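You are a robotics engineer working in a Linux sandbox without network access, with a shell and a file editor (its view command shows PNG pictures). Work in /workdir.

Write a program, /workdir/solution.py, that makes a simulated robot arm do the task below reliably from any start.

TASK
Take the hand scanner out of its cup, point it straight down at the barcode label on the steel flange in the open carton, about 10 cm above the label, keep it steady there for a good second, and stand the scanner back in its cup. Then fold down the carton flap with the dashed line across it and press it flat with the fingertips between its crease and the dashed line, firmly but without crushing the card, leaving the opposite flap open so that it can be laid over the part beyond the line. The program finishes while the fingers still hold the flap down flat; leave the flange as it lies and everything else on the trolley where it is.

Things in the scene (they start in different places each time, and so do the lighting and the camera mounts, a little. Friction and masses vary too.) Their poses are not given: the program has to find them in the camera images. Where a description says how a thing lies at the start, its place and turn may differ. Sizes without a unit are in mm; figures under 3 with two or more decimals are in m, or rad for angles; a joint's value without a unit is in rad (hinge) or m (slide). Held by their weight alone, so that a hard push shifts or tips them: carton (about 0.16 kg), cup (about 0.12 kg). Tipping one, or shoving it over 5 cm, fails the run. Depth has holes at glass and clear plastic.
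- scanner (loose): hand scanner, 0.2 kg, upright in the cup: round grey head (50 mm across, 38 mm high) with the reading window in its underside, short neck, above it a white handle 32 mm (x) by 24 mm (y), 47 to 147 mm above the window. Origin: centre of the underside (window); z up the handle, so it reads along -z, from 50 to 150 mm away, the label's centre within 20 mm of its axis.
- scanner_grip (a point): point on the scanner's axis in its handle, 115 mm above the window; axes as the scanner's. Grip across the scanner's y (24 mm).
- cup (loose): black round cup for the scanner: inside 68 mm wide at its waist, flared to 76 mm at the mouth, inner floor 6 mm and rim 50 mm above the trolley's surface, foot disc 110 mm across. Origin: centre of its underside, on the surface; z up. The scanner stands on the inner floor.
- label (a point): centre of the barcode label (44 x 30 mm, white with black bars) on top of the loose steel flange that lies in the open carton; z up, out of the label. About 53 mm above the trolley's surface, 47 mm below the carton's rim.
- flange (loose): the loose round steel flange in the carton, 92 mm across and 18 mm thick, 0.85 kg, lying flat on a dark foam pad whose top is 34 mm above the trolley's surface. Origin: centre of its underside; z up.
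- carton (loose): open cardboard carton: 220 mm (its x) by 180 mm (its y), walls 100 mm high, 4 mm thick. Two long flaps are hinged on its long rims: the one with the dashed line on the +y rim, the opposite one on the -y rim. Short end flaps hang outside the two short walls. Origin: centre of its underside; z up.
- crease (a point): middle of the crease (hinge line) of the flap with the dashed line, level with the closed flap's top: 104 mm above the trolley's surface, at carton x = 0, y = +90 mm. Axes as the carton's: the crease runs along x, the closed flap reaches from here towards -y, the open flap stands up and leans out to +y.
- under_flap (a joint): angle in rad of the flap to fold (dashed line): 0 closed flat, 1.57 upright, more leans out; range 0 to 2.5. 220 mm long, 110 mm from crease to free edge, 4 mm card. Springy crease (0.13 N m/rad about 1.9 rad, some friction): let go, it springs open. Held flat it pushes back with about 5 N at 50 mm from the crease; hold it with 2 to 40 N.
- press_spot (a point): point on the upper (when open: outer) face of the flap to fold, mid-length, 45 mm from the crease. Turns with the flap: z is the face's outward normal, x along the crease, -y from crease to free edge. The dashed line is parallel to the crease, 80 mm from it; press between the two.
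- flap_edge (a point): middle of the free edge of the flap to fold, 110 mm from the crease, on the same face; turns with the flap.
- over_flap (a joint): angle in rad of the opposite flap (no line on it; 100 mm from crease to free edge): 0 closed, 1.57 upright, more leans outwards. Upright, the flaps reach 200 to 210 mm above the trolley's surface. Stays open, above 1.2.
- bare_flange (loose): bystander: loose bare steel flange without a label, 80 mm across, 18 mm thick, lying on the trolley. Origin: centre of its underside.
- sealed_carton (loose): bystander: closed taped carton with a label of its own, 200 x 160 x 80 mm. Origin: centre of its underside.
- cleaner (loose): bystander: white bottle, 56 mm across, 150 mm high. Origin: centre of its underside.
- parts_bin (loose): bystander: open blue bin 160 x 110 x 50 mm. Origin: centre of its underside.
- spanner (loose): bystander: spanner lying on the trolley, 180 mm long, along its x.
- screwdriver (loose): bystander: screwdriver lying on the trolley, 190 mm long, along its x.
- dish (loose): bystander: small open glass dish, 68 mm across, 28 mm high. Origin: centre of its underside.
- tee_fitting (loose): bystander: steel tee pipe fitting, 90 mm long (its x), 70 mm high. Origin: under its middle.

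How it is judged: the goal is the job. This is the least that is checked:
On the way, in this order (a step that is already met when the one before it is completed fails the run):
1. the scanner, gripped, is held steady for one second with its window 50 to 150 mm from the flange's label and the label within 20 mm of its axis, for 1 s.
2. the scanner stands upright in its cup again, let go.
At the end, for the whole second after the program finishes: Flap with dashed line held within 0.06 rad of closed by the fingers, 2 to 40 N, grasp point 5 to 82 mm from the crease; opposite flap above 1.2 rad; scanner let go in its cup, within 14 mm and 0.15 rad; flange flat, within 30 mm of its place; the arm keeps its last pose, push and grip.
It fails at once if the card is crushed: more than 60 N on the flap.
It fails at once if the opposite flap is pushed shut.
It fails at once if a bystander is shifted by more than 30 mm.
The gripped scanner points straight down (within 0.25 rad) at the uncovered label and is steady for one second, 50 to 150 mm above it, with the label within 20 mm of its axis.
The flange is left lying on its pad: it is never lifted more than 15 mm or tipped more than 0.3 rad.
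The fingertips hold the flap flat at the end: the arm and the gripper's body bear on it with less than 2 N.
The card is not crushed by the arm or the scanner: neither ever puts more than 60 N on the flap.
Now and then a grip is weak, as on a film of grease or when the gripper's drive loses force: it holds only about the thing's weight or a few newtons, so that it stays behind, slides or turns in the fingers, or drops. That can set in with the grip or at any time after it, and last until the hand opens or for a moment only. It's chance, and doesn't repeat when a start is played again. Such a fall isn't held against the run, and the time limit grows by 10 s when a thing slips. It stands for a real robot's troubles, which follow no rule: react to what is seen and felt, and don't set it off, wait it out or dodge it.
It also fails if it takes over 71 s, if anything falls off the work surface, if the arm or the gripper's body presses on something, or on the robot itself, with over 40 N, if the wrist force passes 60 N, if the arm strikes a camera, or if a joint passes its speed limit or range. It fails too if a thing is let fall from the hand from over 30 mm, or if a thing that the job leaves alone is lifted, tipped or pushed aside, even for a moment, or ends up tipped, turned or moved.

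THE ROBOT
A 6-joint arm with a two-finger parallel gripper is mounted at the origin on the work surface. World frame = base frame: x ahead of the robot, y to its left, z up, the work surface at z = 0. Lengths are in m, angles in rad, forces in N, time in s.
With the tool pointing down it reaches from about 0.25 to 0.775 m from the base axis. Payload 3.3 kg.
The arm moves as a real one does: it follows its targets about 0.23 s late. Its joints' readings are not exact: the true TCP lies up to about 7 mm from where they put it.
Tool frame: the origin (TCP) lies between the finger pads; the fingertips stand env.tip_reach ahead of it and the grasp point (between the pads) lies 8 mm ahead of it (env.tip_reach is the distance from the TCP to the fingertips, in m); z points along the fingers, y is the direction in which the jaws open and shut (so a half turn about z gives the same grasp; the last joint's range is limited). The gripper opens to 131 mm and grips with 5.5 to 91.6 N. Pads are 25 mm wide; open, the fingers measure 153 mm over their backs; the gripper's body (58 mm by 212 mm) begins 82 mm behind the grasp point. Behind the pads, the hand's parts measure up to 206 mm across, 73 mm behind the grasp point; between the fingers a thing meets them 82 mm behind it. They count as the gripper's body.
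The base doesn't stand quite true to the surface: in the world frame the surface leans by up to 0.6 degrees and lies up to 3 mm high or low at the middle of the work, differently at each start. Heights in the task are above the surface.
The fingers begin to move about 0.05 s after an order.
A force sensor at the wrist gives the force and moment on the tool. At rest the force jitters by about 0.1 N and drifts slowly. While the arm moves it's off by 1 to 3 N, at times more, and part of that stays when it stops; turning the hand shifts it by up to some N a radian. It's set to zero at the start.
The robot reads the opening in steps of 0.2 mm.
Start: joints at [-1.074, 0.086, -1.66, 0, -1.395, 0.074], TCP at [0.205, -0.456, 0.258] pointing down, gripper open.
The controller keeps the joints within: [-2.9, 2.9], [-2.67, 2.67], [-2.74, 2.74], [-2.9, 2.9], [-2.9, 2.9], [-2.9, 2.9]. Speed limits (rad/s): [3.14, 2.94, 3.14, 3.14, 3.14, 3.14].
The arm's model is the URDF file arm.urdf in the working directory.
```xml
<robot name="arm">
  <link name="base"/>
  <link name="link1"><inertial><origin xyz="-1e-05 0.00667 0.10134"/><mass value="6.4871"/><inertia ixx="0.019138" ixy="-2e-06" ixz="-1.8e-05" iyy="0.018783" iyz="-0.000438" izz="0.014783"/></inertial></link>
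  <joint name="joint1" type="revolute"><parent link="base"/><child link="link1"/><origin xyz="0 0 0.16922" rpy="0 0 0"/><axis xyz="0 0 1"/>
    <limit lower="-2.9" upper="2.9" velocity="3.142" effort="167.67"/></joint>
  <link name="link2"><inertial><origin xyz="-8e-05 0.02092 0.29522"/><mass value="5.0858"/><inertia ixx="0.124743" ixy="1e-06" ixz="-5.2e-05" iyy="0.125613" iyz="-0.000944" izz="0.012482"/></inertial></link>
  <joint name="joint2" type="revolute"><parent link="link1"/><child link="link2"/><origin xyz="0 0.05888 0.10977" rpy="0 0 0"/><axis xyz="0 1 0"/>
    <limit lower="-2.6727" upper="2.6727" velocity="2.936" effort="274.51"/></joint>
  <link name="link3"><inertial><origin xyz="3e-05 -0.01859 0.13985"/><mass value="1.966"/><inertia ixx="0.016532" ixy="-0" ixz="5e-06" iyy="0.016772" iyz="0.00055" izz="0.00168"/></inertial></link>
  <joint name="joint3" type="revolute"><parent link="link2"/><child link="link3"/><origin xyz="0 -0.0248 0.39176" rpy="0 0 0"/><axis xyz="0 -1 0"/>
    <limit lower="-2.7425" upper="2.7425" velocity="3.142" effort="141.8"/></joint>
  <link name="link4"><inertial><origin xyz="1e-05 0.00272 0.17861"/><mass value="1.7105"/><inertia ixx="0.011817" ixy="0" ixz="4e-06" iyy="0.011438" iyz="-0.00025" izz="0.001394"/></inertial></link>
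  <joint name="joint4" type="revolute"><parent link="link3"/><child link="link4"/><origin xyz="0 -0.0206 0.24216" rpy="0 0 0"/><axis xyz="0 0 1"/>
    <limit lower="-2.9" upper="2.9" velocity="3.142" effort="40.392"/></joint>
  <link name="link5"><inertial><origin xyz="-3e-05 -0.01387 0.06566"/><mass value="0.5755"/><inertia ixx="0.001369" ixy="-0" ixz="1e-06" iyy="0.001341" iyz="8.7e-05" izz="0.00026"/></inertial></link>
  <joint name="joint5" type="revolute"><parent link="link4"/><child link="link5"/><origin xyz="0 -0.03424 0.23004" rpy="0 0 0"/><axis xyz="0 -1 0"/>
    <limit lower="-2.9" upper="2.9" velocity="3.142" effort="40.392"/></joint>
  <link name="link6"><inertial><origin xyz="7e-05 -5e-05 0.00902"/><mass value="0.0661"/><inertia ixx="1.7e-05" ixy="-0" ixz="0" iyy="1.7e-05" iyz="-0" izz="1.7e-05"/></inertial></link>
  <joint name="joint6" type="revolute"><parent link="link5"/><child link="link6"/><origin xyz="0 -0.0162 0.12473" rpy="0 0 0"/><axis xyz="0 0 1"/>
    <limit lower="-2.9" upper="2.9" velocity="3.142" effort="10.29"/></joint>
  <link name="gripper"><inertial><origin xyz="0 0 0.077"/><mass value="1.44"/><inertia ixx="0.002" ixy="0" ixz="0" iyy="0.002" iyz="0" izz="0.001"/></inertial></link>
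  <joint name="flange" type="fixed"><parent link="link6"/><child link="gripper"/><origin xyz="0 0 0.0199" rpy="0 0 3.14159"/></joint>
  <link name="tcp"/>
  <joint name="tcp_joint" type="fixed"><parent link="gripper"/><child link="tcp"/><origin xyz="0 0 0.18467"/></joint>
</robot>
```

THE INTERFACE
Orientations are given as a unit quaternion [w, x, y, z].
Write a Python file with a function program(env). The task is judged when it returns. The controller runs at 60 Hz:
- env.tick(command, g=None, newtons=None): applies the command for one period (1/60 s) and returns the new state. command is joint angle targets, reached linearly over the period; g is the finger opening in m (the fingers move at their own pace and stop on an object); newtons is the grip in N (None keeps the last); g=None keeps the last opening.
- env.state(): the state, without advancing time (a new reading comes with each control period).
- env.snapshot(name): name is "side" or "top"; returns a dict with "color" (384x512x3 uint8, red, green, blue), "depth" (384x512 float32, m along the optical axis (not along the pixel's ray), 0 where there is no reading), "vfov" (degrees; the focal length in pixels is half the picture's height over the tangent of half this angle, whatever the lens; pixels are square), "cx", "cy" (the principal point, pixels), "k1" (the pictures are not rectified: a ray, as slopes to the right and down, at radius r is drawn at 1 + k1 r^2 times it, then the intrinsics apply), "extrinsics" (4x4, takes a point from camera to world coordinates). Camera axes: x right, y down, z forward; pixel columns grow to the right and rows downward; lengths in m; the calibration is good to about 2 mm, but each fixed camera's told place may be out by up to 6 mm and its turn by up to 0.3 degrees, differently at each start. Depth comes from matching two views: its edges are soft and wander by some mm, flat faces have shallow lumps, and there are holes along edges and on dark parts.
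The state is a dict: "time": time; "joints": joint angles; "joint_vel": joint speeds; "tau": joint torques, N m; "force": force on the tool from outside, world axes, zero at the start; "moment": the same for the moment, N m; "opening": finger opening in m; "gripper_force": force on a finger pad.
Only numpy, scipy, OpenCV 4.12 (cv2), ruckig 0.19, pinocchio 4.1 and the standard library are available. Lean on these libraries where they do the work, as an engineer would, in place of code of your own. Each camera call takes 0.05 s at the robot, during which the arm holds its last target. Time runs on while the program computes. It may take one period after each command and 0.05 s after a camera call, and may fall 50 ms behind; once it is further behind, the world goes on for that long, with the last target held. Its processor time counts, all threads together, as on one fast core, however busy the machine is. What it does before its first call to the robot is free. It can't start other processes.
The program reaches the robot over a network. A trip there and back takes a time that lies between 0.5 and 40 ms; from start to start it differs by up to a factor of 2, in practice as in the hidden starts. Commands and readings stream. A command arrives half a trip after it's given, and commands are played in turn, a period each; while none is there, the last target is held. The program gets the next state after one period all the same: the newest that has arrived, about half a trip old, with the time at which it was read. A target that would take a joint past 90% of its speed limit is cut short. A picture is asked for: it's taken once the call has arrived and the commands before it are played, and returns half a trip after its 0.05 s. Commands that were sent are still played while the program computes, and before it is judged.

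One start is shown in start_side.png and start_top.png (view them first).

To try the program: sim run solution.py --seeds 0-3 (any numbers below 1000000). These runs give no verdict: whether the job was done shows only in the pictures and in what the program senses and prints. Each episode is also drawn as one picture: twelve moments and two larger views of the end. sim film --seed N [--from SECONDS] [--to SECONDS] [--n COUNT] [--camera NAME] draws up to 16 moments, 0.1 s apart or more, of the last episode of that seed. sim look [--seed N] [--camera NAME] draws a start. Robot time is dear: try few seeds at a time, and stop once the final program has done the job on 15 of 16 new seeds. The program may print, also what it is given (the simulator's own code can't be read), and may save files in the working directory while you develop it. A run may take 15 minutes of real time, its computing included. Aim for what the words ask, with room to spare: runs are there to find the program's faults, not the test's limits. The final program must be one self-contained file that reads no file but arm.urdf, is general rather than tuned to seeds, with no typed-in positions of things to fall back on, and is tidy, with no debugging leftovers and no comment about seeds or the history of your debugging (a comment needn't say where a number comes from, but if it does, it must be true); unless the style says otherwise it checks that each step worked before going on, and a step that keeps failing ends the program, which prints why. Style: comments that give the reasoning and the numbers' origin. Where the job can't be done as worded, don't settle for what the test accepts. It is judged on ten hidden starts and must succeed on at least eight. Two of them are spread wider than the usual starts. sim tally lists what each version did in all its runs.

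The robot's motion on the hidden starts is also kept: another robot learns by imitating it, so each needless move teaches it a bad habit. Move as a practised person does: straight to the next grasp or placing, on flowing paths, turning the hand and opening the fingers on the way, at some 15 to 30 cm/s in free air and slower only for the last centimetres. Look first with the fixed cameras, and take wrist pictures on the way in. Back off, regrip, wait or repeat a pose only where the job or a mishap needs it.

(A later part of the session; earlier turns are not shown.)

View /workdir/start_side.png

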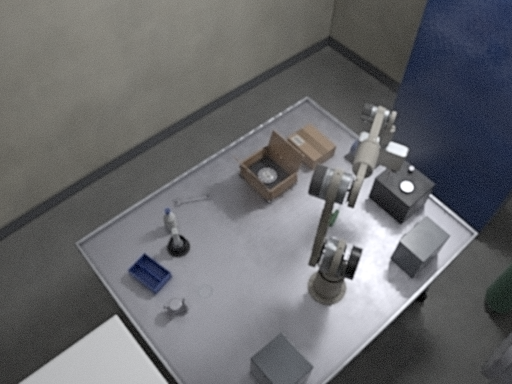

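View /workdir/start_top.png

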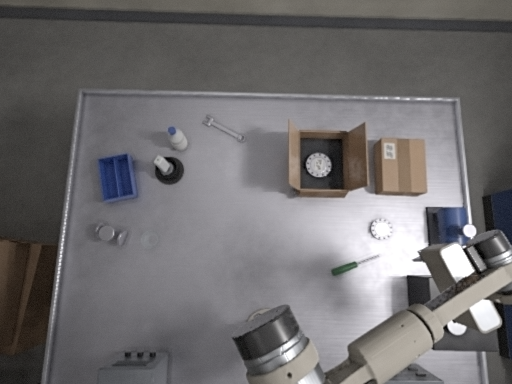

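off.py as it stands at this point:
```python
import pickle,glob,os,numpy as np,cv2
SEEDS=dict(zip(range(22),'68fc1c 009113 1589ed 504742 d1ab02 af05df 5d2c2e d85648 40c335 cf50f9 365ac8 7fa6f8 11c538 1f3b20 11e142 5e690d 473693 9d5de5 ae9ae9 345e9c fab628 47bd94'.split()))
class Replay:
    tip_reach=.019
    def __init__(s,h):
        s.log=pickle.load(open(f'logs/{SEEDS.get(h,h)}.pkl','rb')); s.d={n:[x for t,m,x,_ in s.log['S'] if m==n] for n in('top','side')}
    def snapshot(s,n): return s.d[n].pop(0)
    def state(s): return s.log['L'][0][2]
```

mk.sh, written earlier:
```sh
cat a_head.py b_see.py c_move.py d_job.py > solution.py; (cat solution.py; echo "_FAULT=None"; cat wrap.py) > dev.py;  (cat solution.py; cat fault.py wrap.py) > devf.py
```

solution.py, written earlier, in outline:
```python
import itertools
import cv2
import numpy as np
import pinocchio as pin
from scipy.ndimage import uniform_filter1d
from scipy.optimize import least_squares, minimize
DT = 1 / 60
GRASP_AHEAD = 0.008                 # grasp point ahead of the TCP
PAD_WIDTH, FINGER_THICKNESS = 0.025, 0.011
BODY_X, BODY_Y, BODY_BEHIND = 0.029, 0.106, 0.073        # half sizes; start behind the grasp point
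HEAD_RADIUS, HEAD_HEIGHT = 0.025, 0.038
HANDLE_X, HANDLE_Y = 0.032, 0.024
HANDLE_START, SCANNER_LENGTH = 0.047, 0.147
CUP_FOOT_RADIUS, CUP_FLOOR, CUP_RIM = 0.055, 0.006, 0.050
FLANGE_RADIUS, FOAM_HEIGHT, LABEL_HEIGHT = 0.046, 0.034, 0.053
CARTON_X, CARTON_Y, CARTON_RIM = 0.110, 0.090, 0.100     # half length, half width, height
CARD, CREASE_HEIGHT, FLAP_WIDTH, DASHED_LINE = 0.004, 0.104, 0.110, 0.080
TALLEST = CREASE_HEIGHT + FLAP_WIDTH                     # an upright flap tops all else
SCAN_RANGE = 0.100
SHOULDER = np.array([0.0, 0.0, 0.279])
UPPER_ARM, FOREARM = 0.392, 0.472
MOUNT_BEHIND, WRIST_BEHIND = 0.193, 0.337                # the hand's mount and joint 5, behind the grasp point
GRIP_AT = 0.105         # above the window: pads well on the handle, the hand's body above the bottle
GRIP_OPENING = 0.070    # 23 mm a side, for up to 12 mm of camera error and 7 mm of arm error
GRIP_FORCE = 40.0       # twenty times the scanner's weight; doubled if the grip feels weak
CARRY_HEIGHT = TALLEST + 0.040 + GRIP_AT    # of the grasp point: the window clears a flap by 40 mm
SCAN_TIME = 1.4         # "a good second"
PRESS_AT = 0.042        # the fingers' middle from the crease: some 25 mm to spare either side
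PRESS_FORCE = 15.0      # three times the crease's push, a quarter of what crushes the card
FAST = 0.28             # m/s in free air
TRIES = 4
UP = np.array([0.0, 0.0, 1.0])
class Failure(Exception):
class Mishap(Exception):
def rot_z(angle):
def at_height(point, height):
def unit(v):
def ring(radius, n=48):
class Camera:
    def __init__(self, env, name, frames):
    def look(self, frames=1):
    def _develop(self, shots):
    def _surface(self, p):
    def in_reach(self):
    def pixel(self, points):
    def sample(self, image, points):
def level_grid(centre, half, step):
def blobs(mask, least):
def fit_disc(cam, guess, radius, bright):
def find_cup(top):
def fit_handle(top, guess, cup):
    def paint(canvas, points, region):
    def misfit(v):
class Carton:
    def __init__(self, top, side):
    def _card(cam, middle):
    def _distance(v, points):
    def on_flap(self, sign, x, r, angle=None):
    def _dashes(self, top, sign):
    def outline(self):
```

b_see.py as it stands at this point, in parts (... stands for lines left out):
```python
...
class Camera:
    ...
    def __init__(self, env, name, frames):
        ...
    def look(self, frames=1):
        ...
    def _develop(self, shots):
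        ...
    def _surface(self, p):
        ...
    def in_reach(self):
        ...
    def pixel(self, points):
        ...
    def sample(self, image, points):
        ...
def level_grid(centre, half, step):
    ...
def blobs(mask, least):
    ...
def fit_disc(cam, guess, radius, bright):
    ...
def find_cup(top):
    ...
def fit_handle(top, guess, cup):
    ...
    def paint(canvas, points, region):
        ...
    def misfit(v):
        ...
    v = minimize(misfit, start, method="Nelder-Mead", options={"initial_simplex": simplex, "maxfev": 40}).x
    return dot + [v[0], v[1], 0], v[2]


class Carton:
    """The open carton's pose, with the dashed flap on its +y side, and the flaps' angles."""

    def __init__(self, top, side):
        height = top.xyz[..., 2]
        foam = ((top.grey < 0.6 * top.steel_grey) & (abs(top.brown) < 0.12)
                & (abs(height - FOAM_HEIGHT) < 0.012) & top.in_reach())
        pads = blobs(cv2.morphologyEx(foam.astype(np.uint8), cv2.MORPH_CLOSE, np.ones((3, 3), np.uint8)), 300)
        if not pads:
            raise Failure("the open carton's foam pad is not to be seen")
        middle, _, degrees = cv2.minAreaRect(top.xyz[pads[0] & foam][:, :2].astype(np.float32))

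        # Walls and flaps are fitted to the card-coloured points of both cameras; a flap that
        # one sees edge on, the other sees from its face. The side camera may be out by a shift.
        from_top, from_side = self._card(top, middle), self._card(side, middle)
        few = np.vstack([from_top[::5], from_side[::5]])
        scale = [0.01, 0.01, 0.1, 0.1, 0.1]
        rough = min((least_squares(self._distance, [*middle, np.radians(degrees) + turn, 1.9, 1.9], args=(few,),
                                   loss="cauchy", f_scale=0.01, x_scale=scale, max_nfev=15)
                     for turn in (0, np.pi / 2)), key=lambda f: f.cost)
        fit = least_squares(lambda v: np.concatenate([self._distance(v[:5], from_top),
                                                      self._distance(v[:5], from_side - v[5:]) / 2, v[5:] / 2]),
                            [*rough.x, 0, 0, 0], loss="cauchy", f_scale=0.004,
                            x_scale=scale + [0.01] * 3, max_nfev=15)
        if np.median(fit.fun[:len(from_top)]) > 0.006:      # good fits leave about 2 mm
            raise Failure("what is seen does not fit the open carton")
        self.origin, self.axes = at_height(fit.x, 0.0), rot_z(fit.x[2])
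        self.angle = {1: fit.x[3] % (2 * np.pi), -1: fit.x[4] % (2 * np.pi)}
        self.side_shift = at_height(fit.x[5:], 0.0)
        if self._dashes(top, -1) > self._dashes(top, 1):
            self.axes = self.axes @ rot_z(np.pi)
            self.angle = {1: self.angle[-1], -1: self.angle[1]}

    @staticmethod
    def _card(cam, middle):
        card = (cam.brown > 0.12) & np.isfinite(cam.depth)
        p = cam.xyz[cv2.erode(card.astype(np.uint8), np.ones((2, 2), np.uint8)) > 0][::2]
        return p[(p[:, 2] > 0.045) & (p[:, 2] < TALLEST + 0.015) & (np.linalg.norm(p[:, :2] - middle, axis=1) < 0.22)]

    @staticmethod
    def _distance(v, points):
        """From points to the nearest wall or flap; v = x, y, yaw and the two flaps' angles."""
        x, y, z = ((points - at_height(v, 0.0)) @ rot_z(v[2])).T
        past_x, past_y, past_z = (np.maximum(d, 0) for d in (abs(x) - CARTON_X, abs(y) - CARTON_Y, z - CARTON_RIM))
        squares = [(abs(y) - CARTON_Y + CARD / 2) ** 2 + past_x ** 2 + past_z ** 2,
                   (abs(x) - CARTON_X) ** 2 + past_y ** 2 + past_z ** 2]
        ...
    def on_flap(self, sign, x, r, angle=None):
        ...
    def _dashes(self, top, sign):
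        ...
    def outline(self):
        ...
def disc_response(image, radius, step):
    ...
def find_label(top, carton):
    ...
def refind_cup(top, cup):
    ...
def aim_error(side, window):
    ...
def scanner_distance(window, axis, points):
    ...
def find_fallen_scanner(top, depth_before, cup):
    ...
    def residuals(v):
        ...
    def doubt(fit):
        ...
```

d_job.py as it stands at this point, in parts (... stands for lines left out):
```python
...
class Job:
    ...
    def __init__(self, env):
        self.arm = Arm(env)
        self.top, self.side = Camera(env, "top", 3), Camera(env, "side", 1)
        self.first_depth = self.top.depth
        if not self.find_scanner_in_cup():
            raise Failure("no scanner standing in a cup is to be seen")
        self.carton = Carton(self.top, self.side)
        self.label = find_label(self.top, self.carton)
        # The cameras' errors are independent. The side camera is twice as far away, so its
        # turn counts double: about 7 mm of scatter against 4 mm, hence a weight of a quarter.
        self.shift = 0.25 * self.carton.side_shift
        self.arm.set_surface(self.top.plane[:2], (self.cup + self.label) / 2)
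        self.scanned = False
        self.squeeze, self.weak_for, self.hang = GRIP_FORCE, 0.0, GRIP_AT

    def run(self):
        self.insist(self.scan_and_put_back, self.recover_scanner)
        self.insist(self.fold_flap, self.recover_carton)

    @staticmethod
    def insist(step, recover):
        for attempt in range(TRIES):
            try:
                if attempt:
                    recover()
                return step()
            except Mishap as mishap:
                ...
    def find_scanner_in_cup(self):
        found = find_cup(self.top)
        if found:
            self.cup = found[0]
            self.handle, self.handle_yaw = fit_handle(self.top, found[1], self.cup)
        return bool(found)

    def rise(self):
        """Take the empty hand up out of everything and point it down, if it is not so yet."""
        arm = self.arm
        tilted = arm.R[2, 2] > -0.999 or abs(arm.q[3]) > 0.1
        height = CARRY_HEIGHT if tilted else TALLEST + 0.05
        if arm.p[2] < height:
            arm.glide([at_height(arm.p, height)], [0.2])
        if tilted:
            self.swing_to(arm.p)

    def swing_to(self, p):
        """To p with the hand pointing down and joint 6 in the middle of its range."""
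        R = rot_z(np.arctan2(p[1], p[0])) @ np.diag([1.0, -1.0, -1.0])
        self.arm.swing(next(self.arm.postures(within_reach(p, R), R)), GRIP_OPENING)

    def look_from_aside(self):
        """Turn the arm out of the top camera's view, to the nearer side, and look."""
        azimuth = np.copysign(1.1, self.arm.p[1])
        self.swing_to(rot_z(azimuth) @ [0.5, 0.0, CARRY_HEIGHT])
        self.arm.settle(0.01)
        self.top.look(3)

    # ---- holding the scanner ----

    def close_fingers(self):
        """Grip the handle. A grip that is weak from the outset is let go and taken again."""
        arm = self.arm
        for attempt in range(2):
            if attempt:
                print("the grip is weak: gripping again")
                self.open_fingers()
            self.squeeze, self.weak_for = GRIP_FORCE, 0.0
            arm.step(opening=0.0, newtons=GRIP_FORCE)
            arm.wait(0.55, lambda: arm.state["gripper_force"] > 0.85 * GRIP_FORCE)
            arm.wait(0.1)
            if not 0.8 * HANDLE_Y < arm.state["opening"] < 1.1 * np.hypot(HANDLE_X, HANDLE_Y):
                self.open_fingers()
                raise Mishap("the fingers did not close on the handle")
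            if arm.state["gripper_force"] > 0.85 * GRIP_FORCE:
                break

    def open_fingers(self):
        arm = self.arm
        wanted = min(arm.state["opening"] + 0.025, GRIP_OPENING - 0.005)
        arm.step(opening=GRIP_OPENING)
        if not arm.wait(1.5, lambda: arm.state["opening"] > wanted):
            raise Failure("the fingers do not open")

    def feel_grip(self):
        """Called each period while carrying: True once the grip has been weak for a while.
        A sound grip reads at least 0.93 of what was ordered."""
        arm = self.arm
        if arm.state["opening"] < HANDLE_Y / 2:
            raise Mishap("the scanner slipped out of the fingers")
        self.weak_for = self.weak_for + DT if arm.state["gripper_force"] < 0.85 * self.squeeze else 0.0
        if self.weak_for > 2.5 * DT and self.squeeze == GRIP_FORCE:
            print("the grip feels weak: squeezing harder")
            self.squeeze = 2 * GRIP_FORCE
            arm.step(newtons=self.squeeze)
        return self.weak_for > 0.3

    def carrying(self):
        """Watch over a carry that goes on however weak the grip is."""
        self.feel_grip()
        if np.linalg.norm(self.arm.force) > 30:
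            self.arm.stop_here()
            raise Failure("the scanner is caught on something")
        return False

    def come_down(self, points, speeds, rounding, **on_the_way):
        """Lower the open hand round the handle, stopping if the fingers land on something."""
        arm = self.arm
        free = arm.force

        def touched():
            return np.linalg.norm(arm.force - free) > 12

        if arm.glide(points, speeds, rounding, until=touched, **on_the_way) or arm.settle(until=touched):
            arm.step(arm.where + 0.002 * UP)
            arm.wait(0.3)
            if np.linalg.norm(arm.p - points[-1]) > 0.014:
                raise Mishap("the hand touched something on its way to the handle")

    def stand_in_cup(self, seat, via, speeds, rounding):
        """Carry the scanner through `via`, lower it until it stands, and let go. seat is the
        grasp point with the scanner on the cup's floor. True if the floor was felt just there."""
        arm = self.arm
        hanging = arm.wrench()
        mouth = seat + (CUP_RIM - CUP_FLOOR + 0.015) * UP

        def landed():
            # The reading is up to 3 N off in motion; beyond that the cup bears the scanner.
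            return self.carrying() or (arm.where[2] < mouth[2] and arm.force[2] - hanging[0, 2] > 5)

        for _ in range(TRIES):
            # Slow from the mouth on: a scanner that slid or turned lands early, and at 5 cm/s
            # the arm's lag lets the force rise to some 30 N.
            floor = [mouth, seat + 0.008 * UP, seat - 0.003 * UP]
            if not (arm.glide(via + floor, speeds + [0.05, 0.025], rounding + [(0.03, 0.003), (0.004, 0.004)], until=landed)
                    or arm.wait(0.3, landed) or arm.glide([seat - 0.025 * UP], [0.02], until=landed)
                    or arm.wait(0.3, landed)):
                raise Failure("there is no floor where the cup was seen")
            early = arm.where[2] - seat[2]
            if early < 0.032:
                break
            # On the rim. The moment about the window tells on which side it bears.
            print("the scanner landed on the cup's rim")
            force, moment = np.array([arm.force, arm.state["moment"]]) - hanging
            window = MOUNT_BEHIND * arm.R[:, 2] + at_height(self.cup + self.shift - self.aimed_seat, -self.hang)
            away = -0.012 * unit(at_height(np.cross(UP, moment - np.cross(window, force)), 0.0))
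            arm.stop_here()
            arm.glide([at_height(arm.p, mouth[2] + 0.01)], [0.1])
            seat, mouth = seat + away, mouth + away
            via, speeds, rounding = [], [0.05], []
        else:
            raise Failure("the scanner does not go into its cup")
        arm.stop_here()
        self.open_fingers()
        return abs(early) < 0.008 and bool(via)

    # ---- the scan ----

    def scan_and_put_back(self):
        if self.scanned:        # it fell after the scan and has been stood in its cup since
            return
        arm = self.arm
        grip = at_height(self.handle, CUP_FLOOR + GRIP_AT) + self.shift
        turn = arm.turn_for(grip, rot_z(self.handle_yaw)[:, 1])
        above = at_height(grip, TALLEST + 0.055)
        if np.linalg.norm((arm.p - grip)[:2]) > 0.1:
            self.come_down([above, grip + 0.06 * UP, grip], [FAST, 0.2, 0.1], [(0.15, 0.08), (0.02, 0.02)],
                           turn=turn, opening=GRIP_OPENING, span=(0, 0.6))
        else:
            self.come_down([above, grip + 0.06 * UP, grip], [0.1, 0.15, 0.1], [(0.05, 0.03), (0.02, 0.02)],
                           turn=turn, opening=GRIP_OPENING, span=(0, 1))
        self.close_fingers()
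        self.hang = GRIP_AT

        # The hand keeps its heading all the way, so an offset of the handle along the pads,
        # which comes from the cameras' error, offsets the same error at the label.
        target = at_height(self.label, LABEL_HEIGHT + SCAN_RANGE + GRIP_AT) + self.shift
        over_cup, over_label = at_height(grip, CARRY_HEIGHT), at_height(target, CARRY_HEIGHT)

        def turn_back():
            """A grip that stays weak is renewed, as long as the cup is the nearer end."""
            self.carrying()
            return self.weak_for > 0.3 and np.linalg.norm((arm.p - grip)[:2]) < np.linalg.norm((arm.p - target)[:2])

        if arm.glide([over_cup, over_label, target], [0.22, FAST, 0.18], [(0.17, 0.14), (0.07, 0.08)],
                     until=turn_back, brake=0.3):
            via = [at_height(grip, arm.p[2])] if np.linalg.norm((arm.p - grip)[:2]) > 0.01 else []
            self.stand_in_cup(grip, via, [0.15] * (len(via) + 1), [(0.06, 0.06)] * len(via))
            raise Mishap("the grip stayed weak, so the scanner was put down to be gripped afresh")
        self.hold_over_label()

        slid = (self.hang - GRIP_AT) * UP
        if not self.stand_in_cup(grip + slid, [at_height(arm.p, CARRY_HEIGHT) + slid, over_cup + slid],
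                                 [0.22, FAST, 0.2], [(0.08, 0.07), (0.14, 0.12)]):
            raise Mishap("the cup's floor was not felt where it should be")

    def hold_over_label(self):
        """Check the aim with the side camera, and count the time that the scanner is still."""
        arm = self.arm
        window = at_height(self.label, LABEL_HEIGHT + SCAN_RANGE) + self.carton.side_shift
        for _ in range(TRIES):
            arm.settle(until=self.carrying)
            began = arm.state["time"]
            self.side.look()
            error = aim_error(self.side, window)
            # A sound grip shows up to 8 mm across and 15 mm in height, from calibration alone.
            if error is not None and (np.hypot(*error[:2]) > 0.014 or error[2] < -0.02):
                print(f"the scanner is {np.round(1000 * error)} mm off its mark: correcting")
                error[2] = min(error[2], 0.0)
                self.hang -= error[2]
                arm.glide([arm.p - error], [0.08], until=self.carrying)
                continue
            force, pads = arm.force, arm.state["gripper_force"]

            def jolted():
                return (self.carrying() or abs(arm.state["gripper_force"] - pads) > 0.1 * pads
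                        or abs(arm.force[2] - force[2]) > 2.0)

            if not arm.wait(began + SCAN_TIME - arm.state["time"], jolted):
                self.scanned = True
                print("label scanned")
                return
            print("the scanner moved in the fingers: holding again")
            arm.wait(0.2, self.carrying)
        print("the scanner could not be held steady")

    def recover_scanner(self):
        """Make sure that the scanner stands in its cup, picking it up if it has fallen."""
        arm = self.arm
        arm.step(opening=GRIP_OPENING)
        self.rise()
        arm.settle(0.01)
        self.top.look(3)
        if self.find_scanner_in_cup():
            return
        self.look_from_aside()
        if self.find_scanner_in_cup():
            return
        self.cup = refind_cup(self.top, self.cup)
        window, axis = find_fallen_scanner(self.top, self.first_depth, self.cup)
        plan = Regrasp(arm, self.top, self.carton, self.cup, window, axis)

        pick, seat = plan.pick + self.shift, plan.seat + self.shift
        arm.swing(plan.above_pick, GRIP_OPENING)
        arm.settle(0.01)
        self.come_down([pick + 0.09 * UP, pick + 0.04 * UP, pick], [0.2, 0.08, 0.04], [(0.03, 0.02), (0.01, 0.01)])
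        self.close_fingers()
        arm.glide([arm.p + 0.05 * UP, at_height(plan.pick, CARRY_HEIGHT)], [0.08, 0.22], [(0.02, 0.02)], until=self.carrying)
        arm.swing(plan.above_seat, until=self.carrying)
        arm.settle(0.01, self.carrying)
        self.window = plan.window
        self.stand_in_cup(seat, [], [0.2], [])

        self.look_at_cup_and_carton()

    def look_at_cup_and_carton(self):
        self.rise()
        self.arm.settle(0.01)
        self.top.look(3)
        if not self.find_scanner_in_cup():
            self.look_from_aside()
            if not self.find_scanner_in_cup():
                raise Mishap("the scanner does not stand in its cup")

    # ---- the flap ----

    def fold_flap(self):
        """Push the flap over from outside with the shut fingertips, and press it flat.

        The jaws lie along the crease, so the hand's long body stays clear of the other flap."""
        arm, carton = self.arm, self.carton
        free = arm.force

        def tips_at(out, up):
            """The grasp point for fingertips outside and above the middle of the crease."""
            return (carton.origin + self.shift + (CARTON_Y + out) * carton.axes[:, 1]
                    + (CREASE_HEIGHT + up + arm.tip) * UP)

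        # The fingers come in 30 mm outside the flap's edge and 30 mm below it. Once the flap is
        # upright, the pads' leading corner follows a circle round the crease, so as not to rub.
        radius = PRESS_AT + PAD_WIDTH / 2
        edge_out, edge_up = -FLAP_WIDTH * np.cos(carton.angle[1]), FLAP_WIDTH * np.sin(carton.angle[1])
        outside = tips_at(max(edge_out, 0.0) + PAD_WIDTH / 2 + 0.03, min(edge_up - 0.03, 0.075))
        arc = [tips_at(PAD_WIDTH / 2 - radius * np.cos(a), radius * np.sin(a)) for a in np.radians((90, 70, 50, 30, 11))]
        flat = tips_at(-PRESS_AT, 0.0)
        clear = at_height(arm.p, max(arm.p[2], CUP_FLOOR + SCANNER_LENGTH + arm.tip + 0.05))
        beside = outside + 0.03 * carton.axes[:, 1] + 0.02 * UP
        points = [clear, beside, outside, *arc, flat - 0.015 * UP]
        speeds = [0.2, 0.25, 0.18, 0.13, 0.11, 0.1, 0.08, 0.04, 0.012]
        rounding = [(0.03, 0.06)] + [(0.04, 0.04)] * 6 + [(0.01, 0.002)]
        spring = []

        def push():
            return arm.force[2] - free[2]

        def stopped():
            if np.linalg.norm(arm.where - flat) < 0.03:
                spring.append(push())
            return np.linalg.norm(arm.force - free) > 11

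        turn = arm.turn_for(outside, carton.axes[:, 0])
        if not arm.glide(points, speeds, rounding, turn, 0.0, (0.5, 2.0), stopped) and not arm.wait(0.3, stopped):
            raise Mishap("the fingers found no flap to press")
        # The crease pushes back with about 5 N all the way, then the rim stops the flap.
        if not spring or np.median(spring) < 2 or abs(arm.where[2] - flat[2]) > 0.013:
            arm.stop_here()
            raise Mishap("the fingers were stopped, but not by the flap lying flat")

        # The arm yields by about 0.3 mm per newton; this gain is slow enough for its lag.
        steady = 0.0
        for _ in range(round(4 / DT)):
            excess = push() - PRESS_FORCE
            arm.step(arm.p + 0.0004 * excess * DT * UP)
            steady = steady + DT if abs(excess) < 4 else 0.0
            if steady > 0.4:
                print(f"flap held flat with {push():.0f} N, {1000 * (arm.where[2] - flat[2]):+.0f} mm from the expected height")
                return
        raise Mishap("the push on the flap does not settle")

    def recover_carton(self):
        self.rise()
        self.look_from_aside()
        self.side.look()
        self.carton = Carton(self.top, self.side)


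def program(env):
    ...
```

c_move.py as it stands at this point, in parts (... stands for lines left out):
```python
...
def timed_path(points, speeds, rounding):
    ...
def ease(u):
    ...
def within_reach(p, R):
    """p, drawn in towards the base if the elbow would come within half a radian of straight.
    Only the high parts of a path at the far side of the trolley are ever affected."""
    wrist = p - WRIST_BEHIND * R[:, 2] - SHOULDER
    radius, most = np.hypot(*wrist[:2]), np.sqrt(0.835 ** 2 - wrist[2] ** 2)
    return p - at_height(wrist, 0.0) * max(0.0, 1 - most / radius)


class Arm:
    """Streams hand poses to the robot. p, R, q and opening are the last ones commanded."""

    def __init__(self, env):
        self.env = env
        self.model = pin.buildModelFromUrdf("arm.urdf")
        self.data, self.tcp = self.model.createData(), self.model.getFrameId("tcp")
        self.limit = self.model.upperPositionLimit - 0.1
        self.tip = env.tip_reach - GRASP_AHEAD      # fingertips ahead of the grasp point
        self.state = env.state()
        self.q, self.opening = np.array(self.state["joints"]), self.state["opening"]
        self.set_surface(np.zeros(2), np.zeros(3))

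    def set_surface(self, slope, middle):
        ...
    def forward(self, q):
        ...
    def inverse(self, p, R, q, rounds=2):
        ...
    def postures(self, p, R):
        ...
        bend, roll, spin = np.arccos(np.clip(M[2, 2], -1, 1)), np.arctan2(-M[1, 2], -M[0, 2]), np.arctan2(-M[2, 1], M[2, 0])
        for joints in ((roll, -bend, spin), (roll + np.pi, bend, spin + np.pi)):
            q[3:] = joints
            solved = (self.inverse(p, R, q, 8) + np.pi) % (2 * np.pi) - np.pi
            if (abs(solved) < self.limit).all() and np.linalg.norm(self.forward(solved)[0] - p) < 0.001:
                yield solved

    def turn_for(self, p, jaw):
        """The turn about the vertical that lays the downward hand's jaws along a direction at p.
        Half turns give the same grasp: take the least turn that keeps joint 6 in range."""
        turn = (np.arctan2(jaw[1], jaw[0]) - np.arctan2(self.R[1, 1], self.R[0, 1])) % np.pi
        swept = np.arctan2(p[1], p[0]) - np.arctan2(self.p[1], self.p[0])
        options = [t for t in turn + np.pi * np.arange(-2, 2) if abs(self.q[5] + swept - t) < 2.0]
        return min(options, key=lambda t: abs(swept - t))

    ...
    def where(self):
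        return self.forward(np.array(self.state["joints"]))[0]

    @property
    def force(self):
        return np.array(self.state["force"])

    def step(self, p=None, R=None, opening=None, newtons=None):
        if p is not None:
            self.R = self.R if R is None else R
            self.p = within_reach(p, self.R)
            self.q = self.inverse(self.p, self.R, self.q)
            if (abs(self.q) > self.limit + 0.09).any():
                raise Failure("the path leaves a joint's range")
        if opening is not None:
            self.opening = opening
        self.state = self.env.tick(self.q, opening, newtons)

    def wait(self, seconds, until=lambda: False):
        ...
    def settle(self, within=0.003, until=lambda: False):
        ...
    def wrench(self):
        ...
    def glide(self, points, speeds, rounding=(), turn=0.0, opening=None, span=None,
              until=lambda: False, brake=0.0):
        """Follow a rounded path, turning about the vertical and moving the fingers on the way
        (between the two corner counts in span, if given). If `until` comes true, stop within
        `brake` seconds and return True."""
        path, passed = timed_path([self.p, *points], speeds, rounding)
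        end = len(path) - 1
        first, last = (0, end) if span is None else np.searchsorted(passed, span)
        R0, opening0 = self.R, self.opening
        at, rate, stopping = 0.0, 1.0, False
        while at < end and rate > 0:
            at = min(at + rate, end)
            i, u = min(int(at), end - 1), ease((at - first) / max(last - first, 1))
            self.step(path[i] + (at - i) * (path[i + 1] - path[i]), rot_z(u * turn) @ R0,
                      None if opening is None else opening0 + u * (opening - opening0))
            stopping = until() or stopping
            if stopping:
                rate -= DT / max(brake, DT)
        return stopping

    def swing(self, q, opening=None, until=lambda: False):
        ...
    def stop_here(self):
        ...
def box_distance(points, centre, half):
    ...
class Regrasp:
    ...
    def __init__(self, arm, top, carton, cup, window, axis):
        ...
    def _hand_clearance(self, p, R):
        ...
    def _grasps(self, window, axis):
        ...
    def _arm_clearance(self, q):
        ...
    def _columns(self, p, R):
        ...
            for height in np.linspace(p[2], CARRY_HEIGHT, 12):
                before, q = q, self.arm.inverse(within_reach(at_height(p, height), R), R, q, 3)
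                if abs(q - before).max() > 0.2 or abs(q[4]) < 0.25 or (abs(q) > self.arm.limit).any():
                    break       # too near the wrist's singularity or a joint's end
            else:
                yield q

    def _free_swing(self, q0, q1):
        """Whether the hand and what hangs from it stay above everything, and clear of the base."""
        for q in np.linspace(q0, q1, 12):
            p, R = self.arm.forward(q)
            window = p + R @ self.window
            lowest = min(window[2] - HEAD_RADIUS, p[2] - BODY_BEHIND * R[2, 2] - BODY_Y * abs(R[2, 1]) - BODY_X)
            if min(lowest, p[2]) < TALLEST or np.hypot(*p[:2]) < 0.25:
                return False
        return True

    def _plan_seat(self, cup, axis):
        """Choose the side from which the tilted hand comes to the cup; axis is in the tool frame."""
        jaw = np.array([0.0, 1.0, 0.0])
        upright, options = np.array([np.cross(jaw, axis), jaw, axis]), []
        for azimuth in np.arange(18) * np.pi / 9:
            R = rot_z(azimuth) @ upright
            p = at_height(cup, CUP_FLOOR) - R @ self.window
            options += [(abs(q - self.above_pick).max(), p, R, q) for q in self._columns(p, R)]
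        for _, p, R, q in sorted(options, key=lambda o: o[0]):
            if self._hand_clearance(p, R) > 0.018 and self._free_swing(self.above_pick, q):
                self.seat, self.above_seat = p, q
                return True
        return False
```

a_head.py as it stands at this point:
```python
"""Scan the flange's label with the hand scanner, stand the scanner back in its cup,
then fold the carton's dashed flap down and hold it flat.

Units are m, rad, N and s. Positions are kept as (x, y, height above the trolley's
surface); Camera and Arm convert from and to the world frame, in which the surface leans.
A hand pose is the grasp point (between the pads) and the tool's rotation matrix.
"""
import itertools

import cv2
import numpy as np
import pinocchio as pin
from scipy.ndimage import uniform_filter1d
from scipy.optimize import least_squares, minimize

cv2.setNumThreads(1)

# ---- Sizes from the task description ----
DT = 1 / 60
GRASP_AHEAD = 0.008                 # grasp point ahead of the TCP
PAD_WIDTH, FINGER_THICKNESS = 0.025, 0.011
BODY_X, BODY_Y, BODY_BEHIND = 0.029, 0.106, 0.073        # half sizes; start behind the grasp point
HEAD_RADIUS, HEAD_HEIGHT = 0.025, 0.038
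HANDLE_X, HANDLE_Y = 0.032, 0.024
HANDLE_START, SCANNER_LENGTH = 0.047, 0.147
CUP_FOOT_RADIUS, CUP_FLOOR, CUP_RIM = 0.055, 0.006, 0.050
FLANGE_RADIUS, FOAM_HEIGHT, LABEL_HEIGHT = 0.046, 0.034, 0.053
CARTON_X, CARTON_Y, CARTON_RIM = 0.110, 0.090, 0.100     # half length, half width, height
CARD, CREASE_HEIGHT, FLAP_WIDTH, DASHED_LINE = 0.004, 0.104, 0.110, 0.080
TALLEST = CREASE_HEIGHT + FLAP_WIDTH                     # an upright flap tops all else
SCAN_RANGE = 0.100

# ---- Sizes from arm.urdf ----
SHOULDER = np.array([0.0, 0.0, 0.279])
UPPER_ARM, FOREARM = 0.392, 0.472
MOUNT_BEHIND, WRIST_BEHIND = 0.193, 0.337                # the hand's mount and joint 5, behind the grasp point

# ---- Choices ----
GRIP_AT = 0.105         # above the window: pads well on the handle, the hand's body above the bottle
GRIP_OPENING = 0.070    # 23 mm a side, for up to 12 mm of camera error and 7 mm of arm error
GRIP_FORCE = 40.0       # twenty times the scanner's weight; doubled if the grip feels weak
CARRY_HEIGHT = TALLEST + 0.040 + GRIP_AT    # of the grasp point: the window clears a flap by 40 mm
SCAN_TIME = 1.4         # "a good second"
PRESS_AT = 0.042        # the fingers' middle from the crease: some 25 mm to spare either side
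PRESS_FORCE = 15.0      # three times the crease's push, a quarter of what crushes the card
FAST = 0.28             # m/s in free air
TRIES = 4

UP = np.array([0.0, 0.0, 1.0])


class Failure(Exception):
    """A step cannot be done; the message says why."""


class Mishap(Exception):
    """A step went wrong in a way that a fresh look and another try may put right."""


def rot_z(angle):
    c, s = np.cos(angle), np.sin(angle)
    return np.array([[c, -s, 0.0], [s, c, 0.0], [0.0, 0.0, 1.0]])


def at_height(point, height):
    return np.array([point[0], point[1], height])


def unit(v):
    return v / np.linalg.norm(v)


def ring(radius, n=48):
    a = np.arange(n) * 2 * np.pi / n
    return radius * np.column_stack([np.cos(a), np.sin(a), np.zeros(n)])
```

```bash
cd /workdir; python3 - <<'E'
def rep(s,a,b,n=1):
    assert s.count(a)>=1,a
    return s.replace(a,b) if n==0 else s.replace(a,b,n)
def between(s,a,b,new):
    i=s.index(a); j=s.index(b,i); return s[:i]+new+s[j:]
s=open('b_see.py').read()
s=between(s,'    def __init__(self, top, side):','    @staticmethod\n    def _card','''    def __init__(self, top, side):
        height = top.xyz[..., 2]
        foam = ((top.grey < 0.6 * top.steel_grey) & (abs(top.brown) < 0.12)
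                & (abs(height - FOAM_HEIGHT) < 0.012) & top.in_reach())
        pads = blobs(cv2.morphologyEx(foam.astype(np.uint8), cv2.MORPH_CLOSE, np.ones((3, 3), np.uint8)), 300)
        if not pads:
            raise Failure("the open carton's foam pad is not to be seen")
        middle, _, degrees = cv2.minAreaRect(top.xyz[pads[0] & foam][:, :2].astype(np.float32))

        # The foam gives the turn but for quarter turns, the flaps but for a half turn,
        # and the dashed line settles that.
        few = np.vstack([self._card(cam, middle)[::5] for cam in (top, side)])
        v = min((least_squares(self._distance, [*middle, np.radians(degrees) + turn, 1.9, 1.9], args=(few,),
                               loss="cauchy", f_scale=0.01, x_scale=[0.01, 0.01, 0.1, 0.1, 0.1], max_nfev=15)
                 for turn in (0, np.pi / 2)), key=lambda f: f.cost).x
        self._set(v)
        self.side_shift = self.refit(top, side)
        if self._dashes(top, -1) > self._dashes(top, 1):
            self._set([*self.origin[:2], self.yaw + np.pi, self.angle[-1], self.angle[1]])

    def _set(self, v):
        self.origin, self.yaw, self.axes = at_height(v, 0.0), v[2], rot_z(v[2])
        self.angle = {1: v[3] % (2 * np.pi), -1: v[4] % (2 * np.pi)}

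    def refit(self, top, side):
        """Fit walls and flaps to the card-coloured points of both cameras: a flap that one sees
        edge on, the other sees from its face. Returns how far the side camera's view is shifted."""
        from_top, from_side = self._card(top, self.origin[:2]), self._card(side, self.origin[:2])
        fit = least_squares(lambda v: np.concatenate([self._distance(v[:5], from_top),
                                                      self._distance(v[:5], from_side - v[5:]) / 2, v[5:] / 2]),
                            [*self.origin[:2], self.yaw, self.angle[1], self.angle[-1], 0, 0, 0], loss="cauchy",
                            f_scale=0.004, x_scale=[0.01, 0.01, 0.1, 0.1, 0.1, 0.01, 0.01, 0.01], max_nfev=15)
        if len(from_top) < 100 or np.median(fit.fun[:len(from_top)]) > 0.006:      # good fits leave about 2 mm
            raise Failure("what is seen does not fit the open carton")
        self._set(fit.x)
        return at_height(fit.x[5:], 0.0)

''')
open('b_see.py','w').write(s)

s=open('c_move.py').read()
s=rep(s,'p, R, q and opening are the last ones commanded.','p, R, q, opening and squeeze are as last commanded.')
s=rep(s,'        self.set_surface(np.zeros(2)','        self.squeeze = GRIP_FORCE\n        self.set_surface(np.zeros(2)')
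s=rep(s,'opening=None, newtons=None):','opening=None):')
s=rep(s,'self.env.tick(self.q, opening, newtons)','self.env.tick(self.q, opening, self.squeeze)')
s=between(s,'    def turn_for','    @property','''    def downward(self, p):
        """Joint angles for the hand pointing down at p, with joint 6 in the middle of its range."""
        R = rot_z(np.arctan2(p[1], p[0])) @ np.diag([1.0, -1.0, -1.0])
        for q in self.postures(within_reach(p, R), R):
            return q
        raise Failure("the place is out of the arm's reach")

    def turn_for(self, jaw, *places):
        """The turn about the vertical that lays the downward hand's jaws along a direction. Half
        turns give the same grasp: take the least that keeps joint 6 in range at all the places."""
        turn = (np.arctan2(jaw[1], jaw[0]) - np.arctan2(self.R[1, 1], self.R[0, 1])) % np.pi
        swept = np.array([np.arctan2(p[1], p[0]) for p in places]) - np.arctan2(self.p[1], self.p[0])
        return min(turn + np.pi * np.arange(-2, 2),
                   key=lambda t: (abs(self.q[5] + swept - t).max() > 2.6, abs(t) + abs(swept[0] - t)))

''')
s=rep(s,'''        path, passed = timed_path([self.p, *points], speeds, rounding)
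        end = len(path) - 1
        first, last = (0, end) if span is None else np.searchsorted(passed, span)
''','''        speeds = np.array(speeds, float)
        for _ in range(10):
            path, passed = timed_path([self.p, *points], speeds, rounding)
            end = len(path) - 1
            first, last = (0, end) if span is None else np.searchsorted(passed, span)
            if 1.5 * abs(turn) <= 2.0 * (last - first) * DT:        # the eased turn peaks under 2 rad/s
                break
            speeds[:int(np.ceil(span[1]))] *= 0.8
''')
s=rep(s,'''    def _free_swing(self, q0, q1):
        """Whether the hand and what hangs from it stay above everything, and clear of the base."""
        for q in np.linspace(q0, q1, 12):
            p, R = self.arm.forward(q)
            window = p + R @ self.window
            lowest = min(window[2] - HEAD_RADIUS, p[2] - BODY_BEHIND * R[2, 2] - BODY_Y * abs(R[2, 1]) - BODY_X)
            if min(lowest, p[2]) < TALLEST or np.hypot(*p[:2]) < 0.25:
''','''    def _free_swing(self, q0, q1, loaded=False):
        """Whether the hand and what hangs from it stay above everything, and clear of the base."""
        for q in np.linspace(q0, q1, 12):
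            p, R = self.arm.forward(q)
            lowest = min(p[2] - 0.03, p[2] - BODY_BEHIND * R[2, 2] - BODY_Y * abs(R[2, 1]) - BODY_X)
            if loaded:
                lowest = min(lowest, p[2] + R[2] @ self.window - 0.01)
            if lowest < TALLEST or np.hypot(*p[:2]) < 0.25:
''')
s=rep(s,'''            if self._hand_clearance(p, R) > 0.018 and self._free_swing(self.above_pick, q):
''','''            if (self._hand_clearance(p, R) > 0.018 and self._free_swing(self.above_pick, q, loaded=True)
                    and self._free_swing(q, self.arm.downward(at_height(p, CARRY_HEIGHT)))):
''')
open('c_move.py','w').write(s)

s=open('d_job.py').read()
s=rep(s,'''        self.squeeze, self.weak_for, self.hang = GRIP_FORCE, 0.0, GRIP_AT
''','''        self.weak_for = 0.0         # how long the grip has felt weak
        self.window = None          # the held scanner's window, in the tool frame from the grasp point
''')
s=between(s,'    def rise(self):','    # ---- holding','''    def rise(self):
        """Take the empty hand up out of everything and point it down, if it is not so yet."""
        arm = self.arm
        tilted = arm.R[2, 2] > -0.999 or abs(arm.q[3]) > 0.1
        height = CARRY_HEIGHT if tilted else FREE_HEIGHT
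        if arm.p[2] < height:
            arm.glide([at_height(arm.p, height)], [0.2])
        if tilted:
            arm.swing(arm.downward(arm.p))

    def look_from_aside(self):
        """Turn the arm out of the top camera's view, to the nearer side, and look."""
        arm = self.arm
        arm.swing(arm.downward(rot_z(np.copysign(1.1, arm.p[1])) @ [0.5, 0.0, CARRY_HEIGHT]), GRIP_OPENING)
        arm.settle(0.01)
        self.top.look(3)

    def scanner_is_in_cup(self):
        """Look from where the hand is, and from aside only if that does not show it there."""
        self.rise()
        self.arm.settle(0.01)
        self.top.look(3)
        if self.find_scanner_in_cup():
            return True
        self.look_from_aside()
        return self.find_scanner_in_cup()

    def refit_carton(self):
        """A flap that was knocked stays at another angle, as its crease has friction."""
        self.side.look()
        self.carton.refit(self.top, self.side)

''')
s=rep(s,'''            self.squeeze, self.weak_for = GRIP_FORCE, 0.0
            arm.step(opening=0.0, newtons=GRIP_FORCE)
''','''            arm.squeeze, self.weak_for = GRIP_FORCE, 0.0
            arm.step(opening=0.0)
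''')
s=between(s,'    def feel_grip','    def come_down','''    def carrying(self):
        """Watch over the held scanner, once a period. As a stop condition it is never true."""
        arm = self.arm
        if arm.state["opening"] < HANDLE_Y / 2:
            raise Mishap("the scanner slipped out of the fingers")
        if np.linalg.norm(arm.force) > 30:
            arm.stop_here()
            raise Failure("the scanner is caught on something")
        # A sound grip reads 0.93 or more of what was ordered.
        self.weak_for = self.weak_for + DT if arm.state["gripper_force"] < 0.85 * arm.squeeze else 0.0
        if self.weak_for > 2.5 * DT and arm.squeeze == GRIP_FORCE:
            print("the grip feels weak: squeezing harder")
            arm.squeeze = 2 * GRIP_FORCE
        return False

''')
s=between(s,'    def stand_in_cup','    # ---- the scan','''    def stand_in_cup(self, seat, via, speeds, rounding):
        """Carry the scanner through `via`, lower it until it stands, and let go. seat is the
        grasp point with the scanner on the cup's floor. True if the floor was felt just there."""
        arm = self.arm
        hanging = arm.wrench()
        mouth = (CUP_RIM - CUP_FLOOR + 0.015) * UP

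        def landed():
            # The reading is up to 3 N off in motion; beyond that the cup bears the scanner.
            return self.carrying() or (arm.where[2] < seat[2] + mouth[2] and arm.force[2] - hanging[0, 2] > 5)

        for attempt in range(TRIES):
            # Slow from the mouth on: a scanner that slid or turned lands early, and the force
            # goes on rising for as long as the arm lags.
            felt = (arm.glide(via + [seat + mouth, seat + 0.008 * UP, seat - 0.004 * UP], speeds + [0.05, 0.025],
                              rounding + [(0.03, 0.003), (0.004, 0.004)], until=landed) or arm.wait(0.3, landed))
            if not felt and not self.weak_for:      # a weak grip would just slide down the handle
                felt = arm.glide([seat - 0.02 * UP], [0.02], until=landed) or arm.wait(0.3, landed)
            early = arm.where[2] - seat[2]
            arm.stop_here()
            if early < 0.032:
                self.open_fingers()
                return felt and abs(early) < 0.008 and not attempt

            # On the rim. Under a light push, the moment about the window shows where it bears.
            print("the scanner landed on the cup's rim")
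            arm.step(arm.p - 0.002 * UP)
            arm.wait(0.4)
            force, moment = arm.wrench() - hanging
            moment -= np.cross(arm.R @ (self.window + [0, 0, MOUNT_BEHIND]), force)
            seat = seat - 0.012 * unit(np.cross(UP, moment))
            via, speeds, rounding = [at_height(arm.p, seat[2]) + mouth], [0.08, 0.05], [(0.005, 0.005)]
        raise Failure("the scanner does not go into its cup")

''')
s=between(s,'        turn = arm.turn_for(grip','        def turn_back','''        target = at_height(self.label, LABEL_HEIGHT + SCAN_RANGE + GRIP_AT) + self.shift
        # The hand keeps its heading from the cup to the label, so an offset of the handle along
        # the pads, which comes from the cameras' error, offsets the same error at the label.
        turn = arm.turn_for(rot_z(self.handle_yaw)[:, 1], grip, target)
        self.come_down([at_height(grip, FREE_HEIGHT), grip + 0.06 * UP, grip], [FAST, 0.2, 0.1],
                       [(0.15, 0.08), (0.02, 0.02)], turn=turn, opening=GRIP_OPENING, span=(0, 0.7))
        self.close_fingers()
        self.window = np.array([0.0, 0.0, GRIP_AT])
        over_cup, over_label = at_height(grip, CARRY_HEIGHT), at_height(target, CARRY_HEIGHT)

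''')
s=rep(s,'''        slid = (self.hang - GRIP_AT) * UP
''','''        slid = (self.window[2] - GRIP_AT) * UP
''')
s=rep(s,'''            raise Mishap("the cup's floor was not felt where it should be")
''','''            raise Mishap("the cup's floor was not felt where it should be")
        if not self.scanned:
            raise Mishap("the scanner could not be held steady over the label")
''')
s=rep(s,'self.hang -= error[2]','self.window[2] -= error[2]')
s=rep(s,'        print("the scanner could not be held steady")\n','')
s=between(s,'    def recover_scanner','    # ---- the flap','''    def recover_scanner(self):
        """Make sure that the scanner stands in its cup, and see what else has moved."""
        self.arm.step(opening=GRIP_OPENING)
        if not self.scanner_is_in_cup():
            self.refit_carton()
            self.pick_up_fallen_scanner()
            if not self.scanner_is_in_cup():
                raise Mishap("the scanner does not stand in its cup")
            self.refit_carton()
            if not self.scanned:
                self.label = find_label(self.top, self.carton)

    def pick_up_fallen_scanner(self):
        arm = self.arm
        self.cup = refind_cup(self.top, self.cup)
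        window, axis = find_fallen_scanner(self.top, self.first_depth, self.cup)
        plan = Regrasp(arm, self.top, self.carton, self.cup, window, axis)
        pick = plan.pick + self.shift
        arm.swing(plan.above_pick, GRIP_OPENING)
        arm.settle(0.01)
        self.come_down([pick + 0.09 * UP, pick + 0.04 * UP, pick], [0.2, 0.08, 0.04], [(0.03, 0.02), (0.01, 0.01)])
        self.close_fingers()
        self.window = plan.window
        arm.glide([arm.p + 0.05 * UP, at_height(plan.pick, CARRY_HEIGHT)], [0.08, 0.22], [(0.02, 0.02)],
                  until=self.carrying)
        arm.swing(plan.above_seat, until=self.carrying)
        arm.settle(0.005, self.carrying)
        self.stand_in_cup(plan.seat + self.shift, [], [0.2], [])

''')
s=rep(s,'''        beside = outside + 0.03 * carton.axes[:, 1] + 0.02 * UP
''','''        beside = outside + 0.03 * carton.axes[:, 1] + 0.02 * UP
        if (arm.p - outside) @ carton.axes[:, 1] < -0.01:       # the way there leads over the carton
            clear, beside = at_height(clear, max(clear[2], FREE_HEIGHT)), at_height(beside, FREE_HEIGHT)
''')
s=rep(s,"return np.linalg.norm(arm.force - free) > 11","return push() > 10 or np.linalg.norm(arm.force - free) > 18")
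s=rep(s,"arm.turn_for(outside, carton.axes[:, 0])","arm.turn_for(carton.axes[:, 0], outside, flat)")
s=rep(s,"(0.5, 2.0)","(0.05, 2.0)")
s=rep(s,'''        self.side.look()
        self.carton = Carton(self.top, self.side)
''','''        self.refit_carton()
''')
s=rep(s,'''        free = arm.force

        def tips_at''','''        free = arm.wrench()[0]

        def tips_at''')
open('d_job.py','w').write(s)
s=open('a_head.py').read()
s=rep(s,"CARRY_HEIGHT = TALLEST + 0.040 + GRIP_AT    # of the grasp point: the window clears a flap by 40 mm","""FREE_HEIGHT = TALLEST + 0.055               # of the grasp point: the fingertips clear a flap by 44 mm
CARRY_HEIGHT = TALLEST + 0.040 + GRIP_AT    # the same with the scanner: its window clears by 40 mm""")
open('a_head.py','w').write(s)
E
sh mk.sh; cat > v11.py <<'E'
from off import *; from solution import *
import sys,time
np.set_printoptions(precision=2,suppress=True)
for i in range(6,14):
    e=Replay(SEEDS[i]+'f'); t=Camera(e,'top',3); s=Camera(e,'side',1); c=Carton(t,s); cup,_=find_cup(t); d0=t.depth; t.look(); t.look(3); s.look(); s.look()
    a0=dict(c.angle); c.refit(t,s)
    arm=Arm(e); arm.q=arm.downward(rot_z(-1.1)@[.5,0,CARRY_HEIGHT]); arm.p,arm.R=arm.forward(arm.q)
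    t0=time.process_time(); c2=refind_cup(t,cup); w,a=find_fallen_scanner(t,d0,c2)
    print(i,w,a,np.array([*a0.values(),*c.angle.values()]))
    try:
        p=Regrasp(arm,t,c,c2,w,a); R=arm.forward(p.above_pick)[1]; print('   pick',p.pick,R[:,2],R[:,1],'clear %.3f'%p._hand_clearance(p.pick,R),p.above_pick,'seat',p.above_seat,round(time.process_time()-t0,2))
    except Failure as f: print(f,time.process_time()-t0)
E
OMP_NUM_THREADS=1 python3 v11.py
```

```text
6 [0.42 0.35 0.02] [-0.59  0.26  0.76] [1.8  0.04 1.81 5.93]
regrasping with the hand pitched 0 degrees to the scanner
   pick [0.35 0.38 0.11] [ 0.59 -0.26 -0.76] [-0.41 -0.91 -0.  ] clear 0.042 [ 1.3   0.06 -1.69 -0.69 -1.53  1.8 ] seat [ 0.77  0.19 -1.32 -0.   -1.64  1.12] 0.19
7 [0.56 0.39 0.01] [-0.1   0.02  1.  ] [2.2  2.15 2.19 2.13]
regrasping with the hand pitched 0 degrees to the scanner
   pick [0.55 0.39 0.12] [ 0.1  -0.02 -1.  ] [-0.17 -0.99 -0.  ] clear 0.029 [ 0.71  0.5  -0.93 -0.08 -1.65  0.87] seat [ 0.67  0.59 -0.78 -0.   -1.77  1.02] 0.31
8 [0.52 0.25 0.03] [ 0.48  0.87 -0.05] [1.85 2.   1.84 2.  ]
regrasping with the hand pitched 80 degrees to the scanner
   pick [0.57 0.33 0.02] [-0.11 -0.2  -0.97] [ 0.87 -0.48  0.  ] clear 0.018 [ 0.63  0.75 -0.57 -0.11 -2.03 -0.47] seat [ 0.8  -0.29 -2.35  0.3   0.33 -0.27] 0.27
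9 [ 0.57 -0.07  0.08] [ 0.16 -0.97 -0.19] [1.89 2.06 2.23 2.05]
regrasping with the hand pitched 95 degrees to the scanner
   pick [ 0.59 -0.18  0.06] [-0.02  0.1  -1.  ] [-0.99 -0.16 -0.  ] clear 0.011 [-0.29  0.42 -1.02  0.09 -1.75  1.14] seat [ 0.94 -0.2  -2.46  1.07  1.16 -0.75] 0.43
10 [ 0.6  -0.16  0.07] [-0.92  0.12  0.38] [1.76 2.07 1.77 2.07]
regrasping with the hand pitched 50 degrees to the scanner
   pick [ 0.5  -0.15  0.12] [ 0.3  -0.04 -0.95] [-0.13 -0.99  0.  ] clear 0.011 [-0.23 -0.14 -1.68  0.03 -1.3  -0.11] seat [ 0.53  0.78 -0.69  0.59 -2.38  0.81] 0.72
11 [ 0.56 -0.16  0.07] [-0.58  0.76  0.28] [2.04 1.97 2.04 1.97]
regrasping with the hand pitched 65 degrees to the scanner
   pick [ 0.51 -0.09  0.1 ] [ 0.35  0.05 -0.94] [-0.81 -0.49 -0.33] clear 0.007 [-0.18 -0.17 -1.71  0.12 -1.26  0.85] seat [ 0.09  0.59 -1.11  1.05 -1.9   1.26] 0.38
12 [0.54 0.05 0.07] [-0.79  0.46  0.41] [1.95 2.17 1.97 2.17]
regrasping with the hand pitched 20 degrees to the scanner
   pick [0.45 0.1  0.12] [ 0.57 -0.47 -0.68] [-0.35 -0.88  0.31] clear 0.008 [ 0.85 -0.27 -2.07 -0.85 -1.39  1.28] seat [ 0.53  0.44 -1.01  0.27 -1.46  2.28] 0.32
13 [0.55 0.32 0.02] [0.08 0.91 0.41] [1.95 1.76 1.96 1.76]
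regrasping with the hand pitched 80 degrees to the scanner
   pick [0.56 0.4  0.06] [ 0.02  0.25 -0.97] [ 1.   -0.09  0.  ] clear 0.024 [ 0.59  0.44 -1.    0.2  -1.54 -0.89] seat [ 0.75 -0.03 -2.15  0.15  0.38 -0.13] 0.22
```

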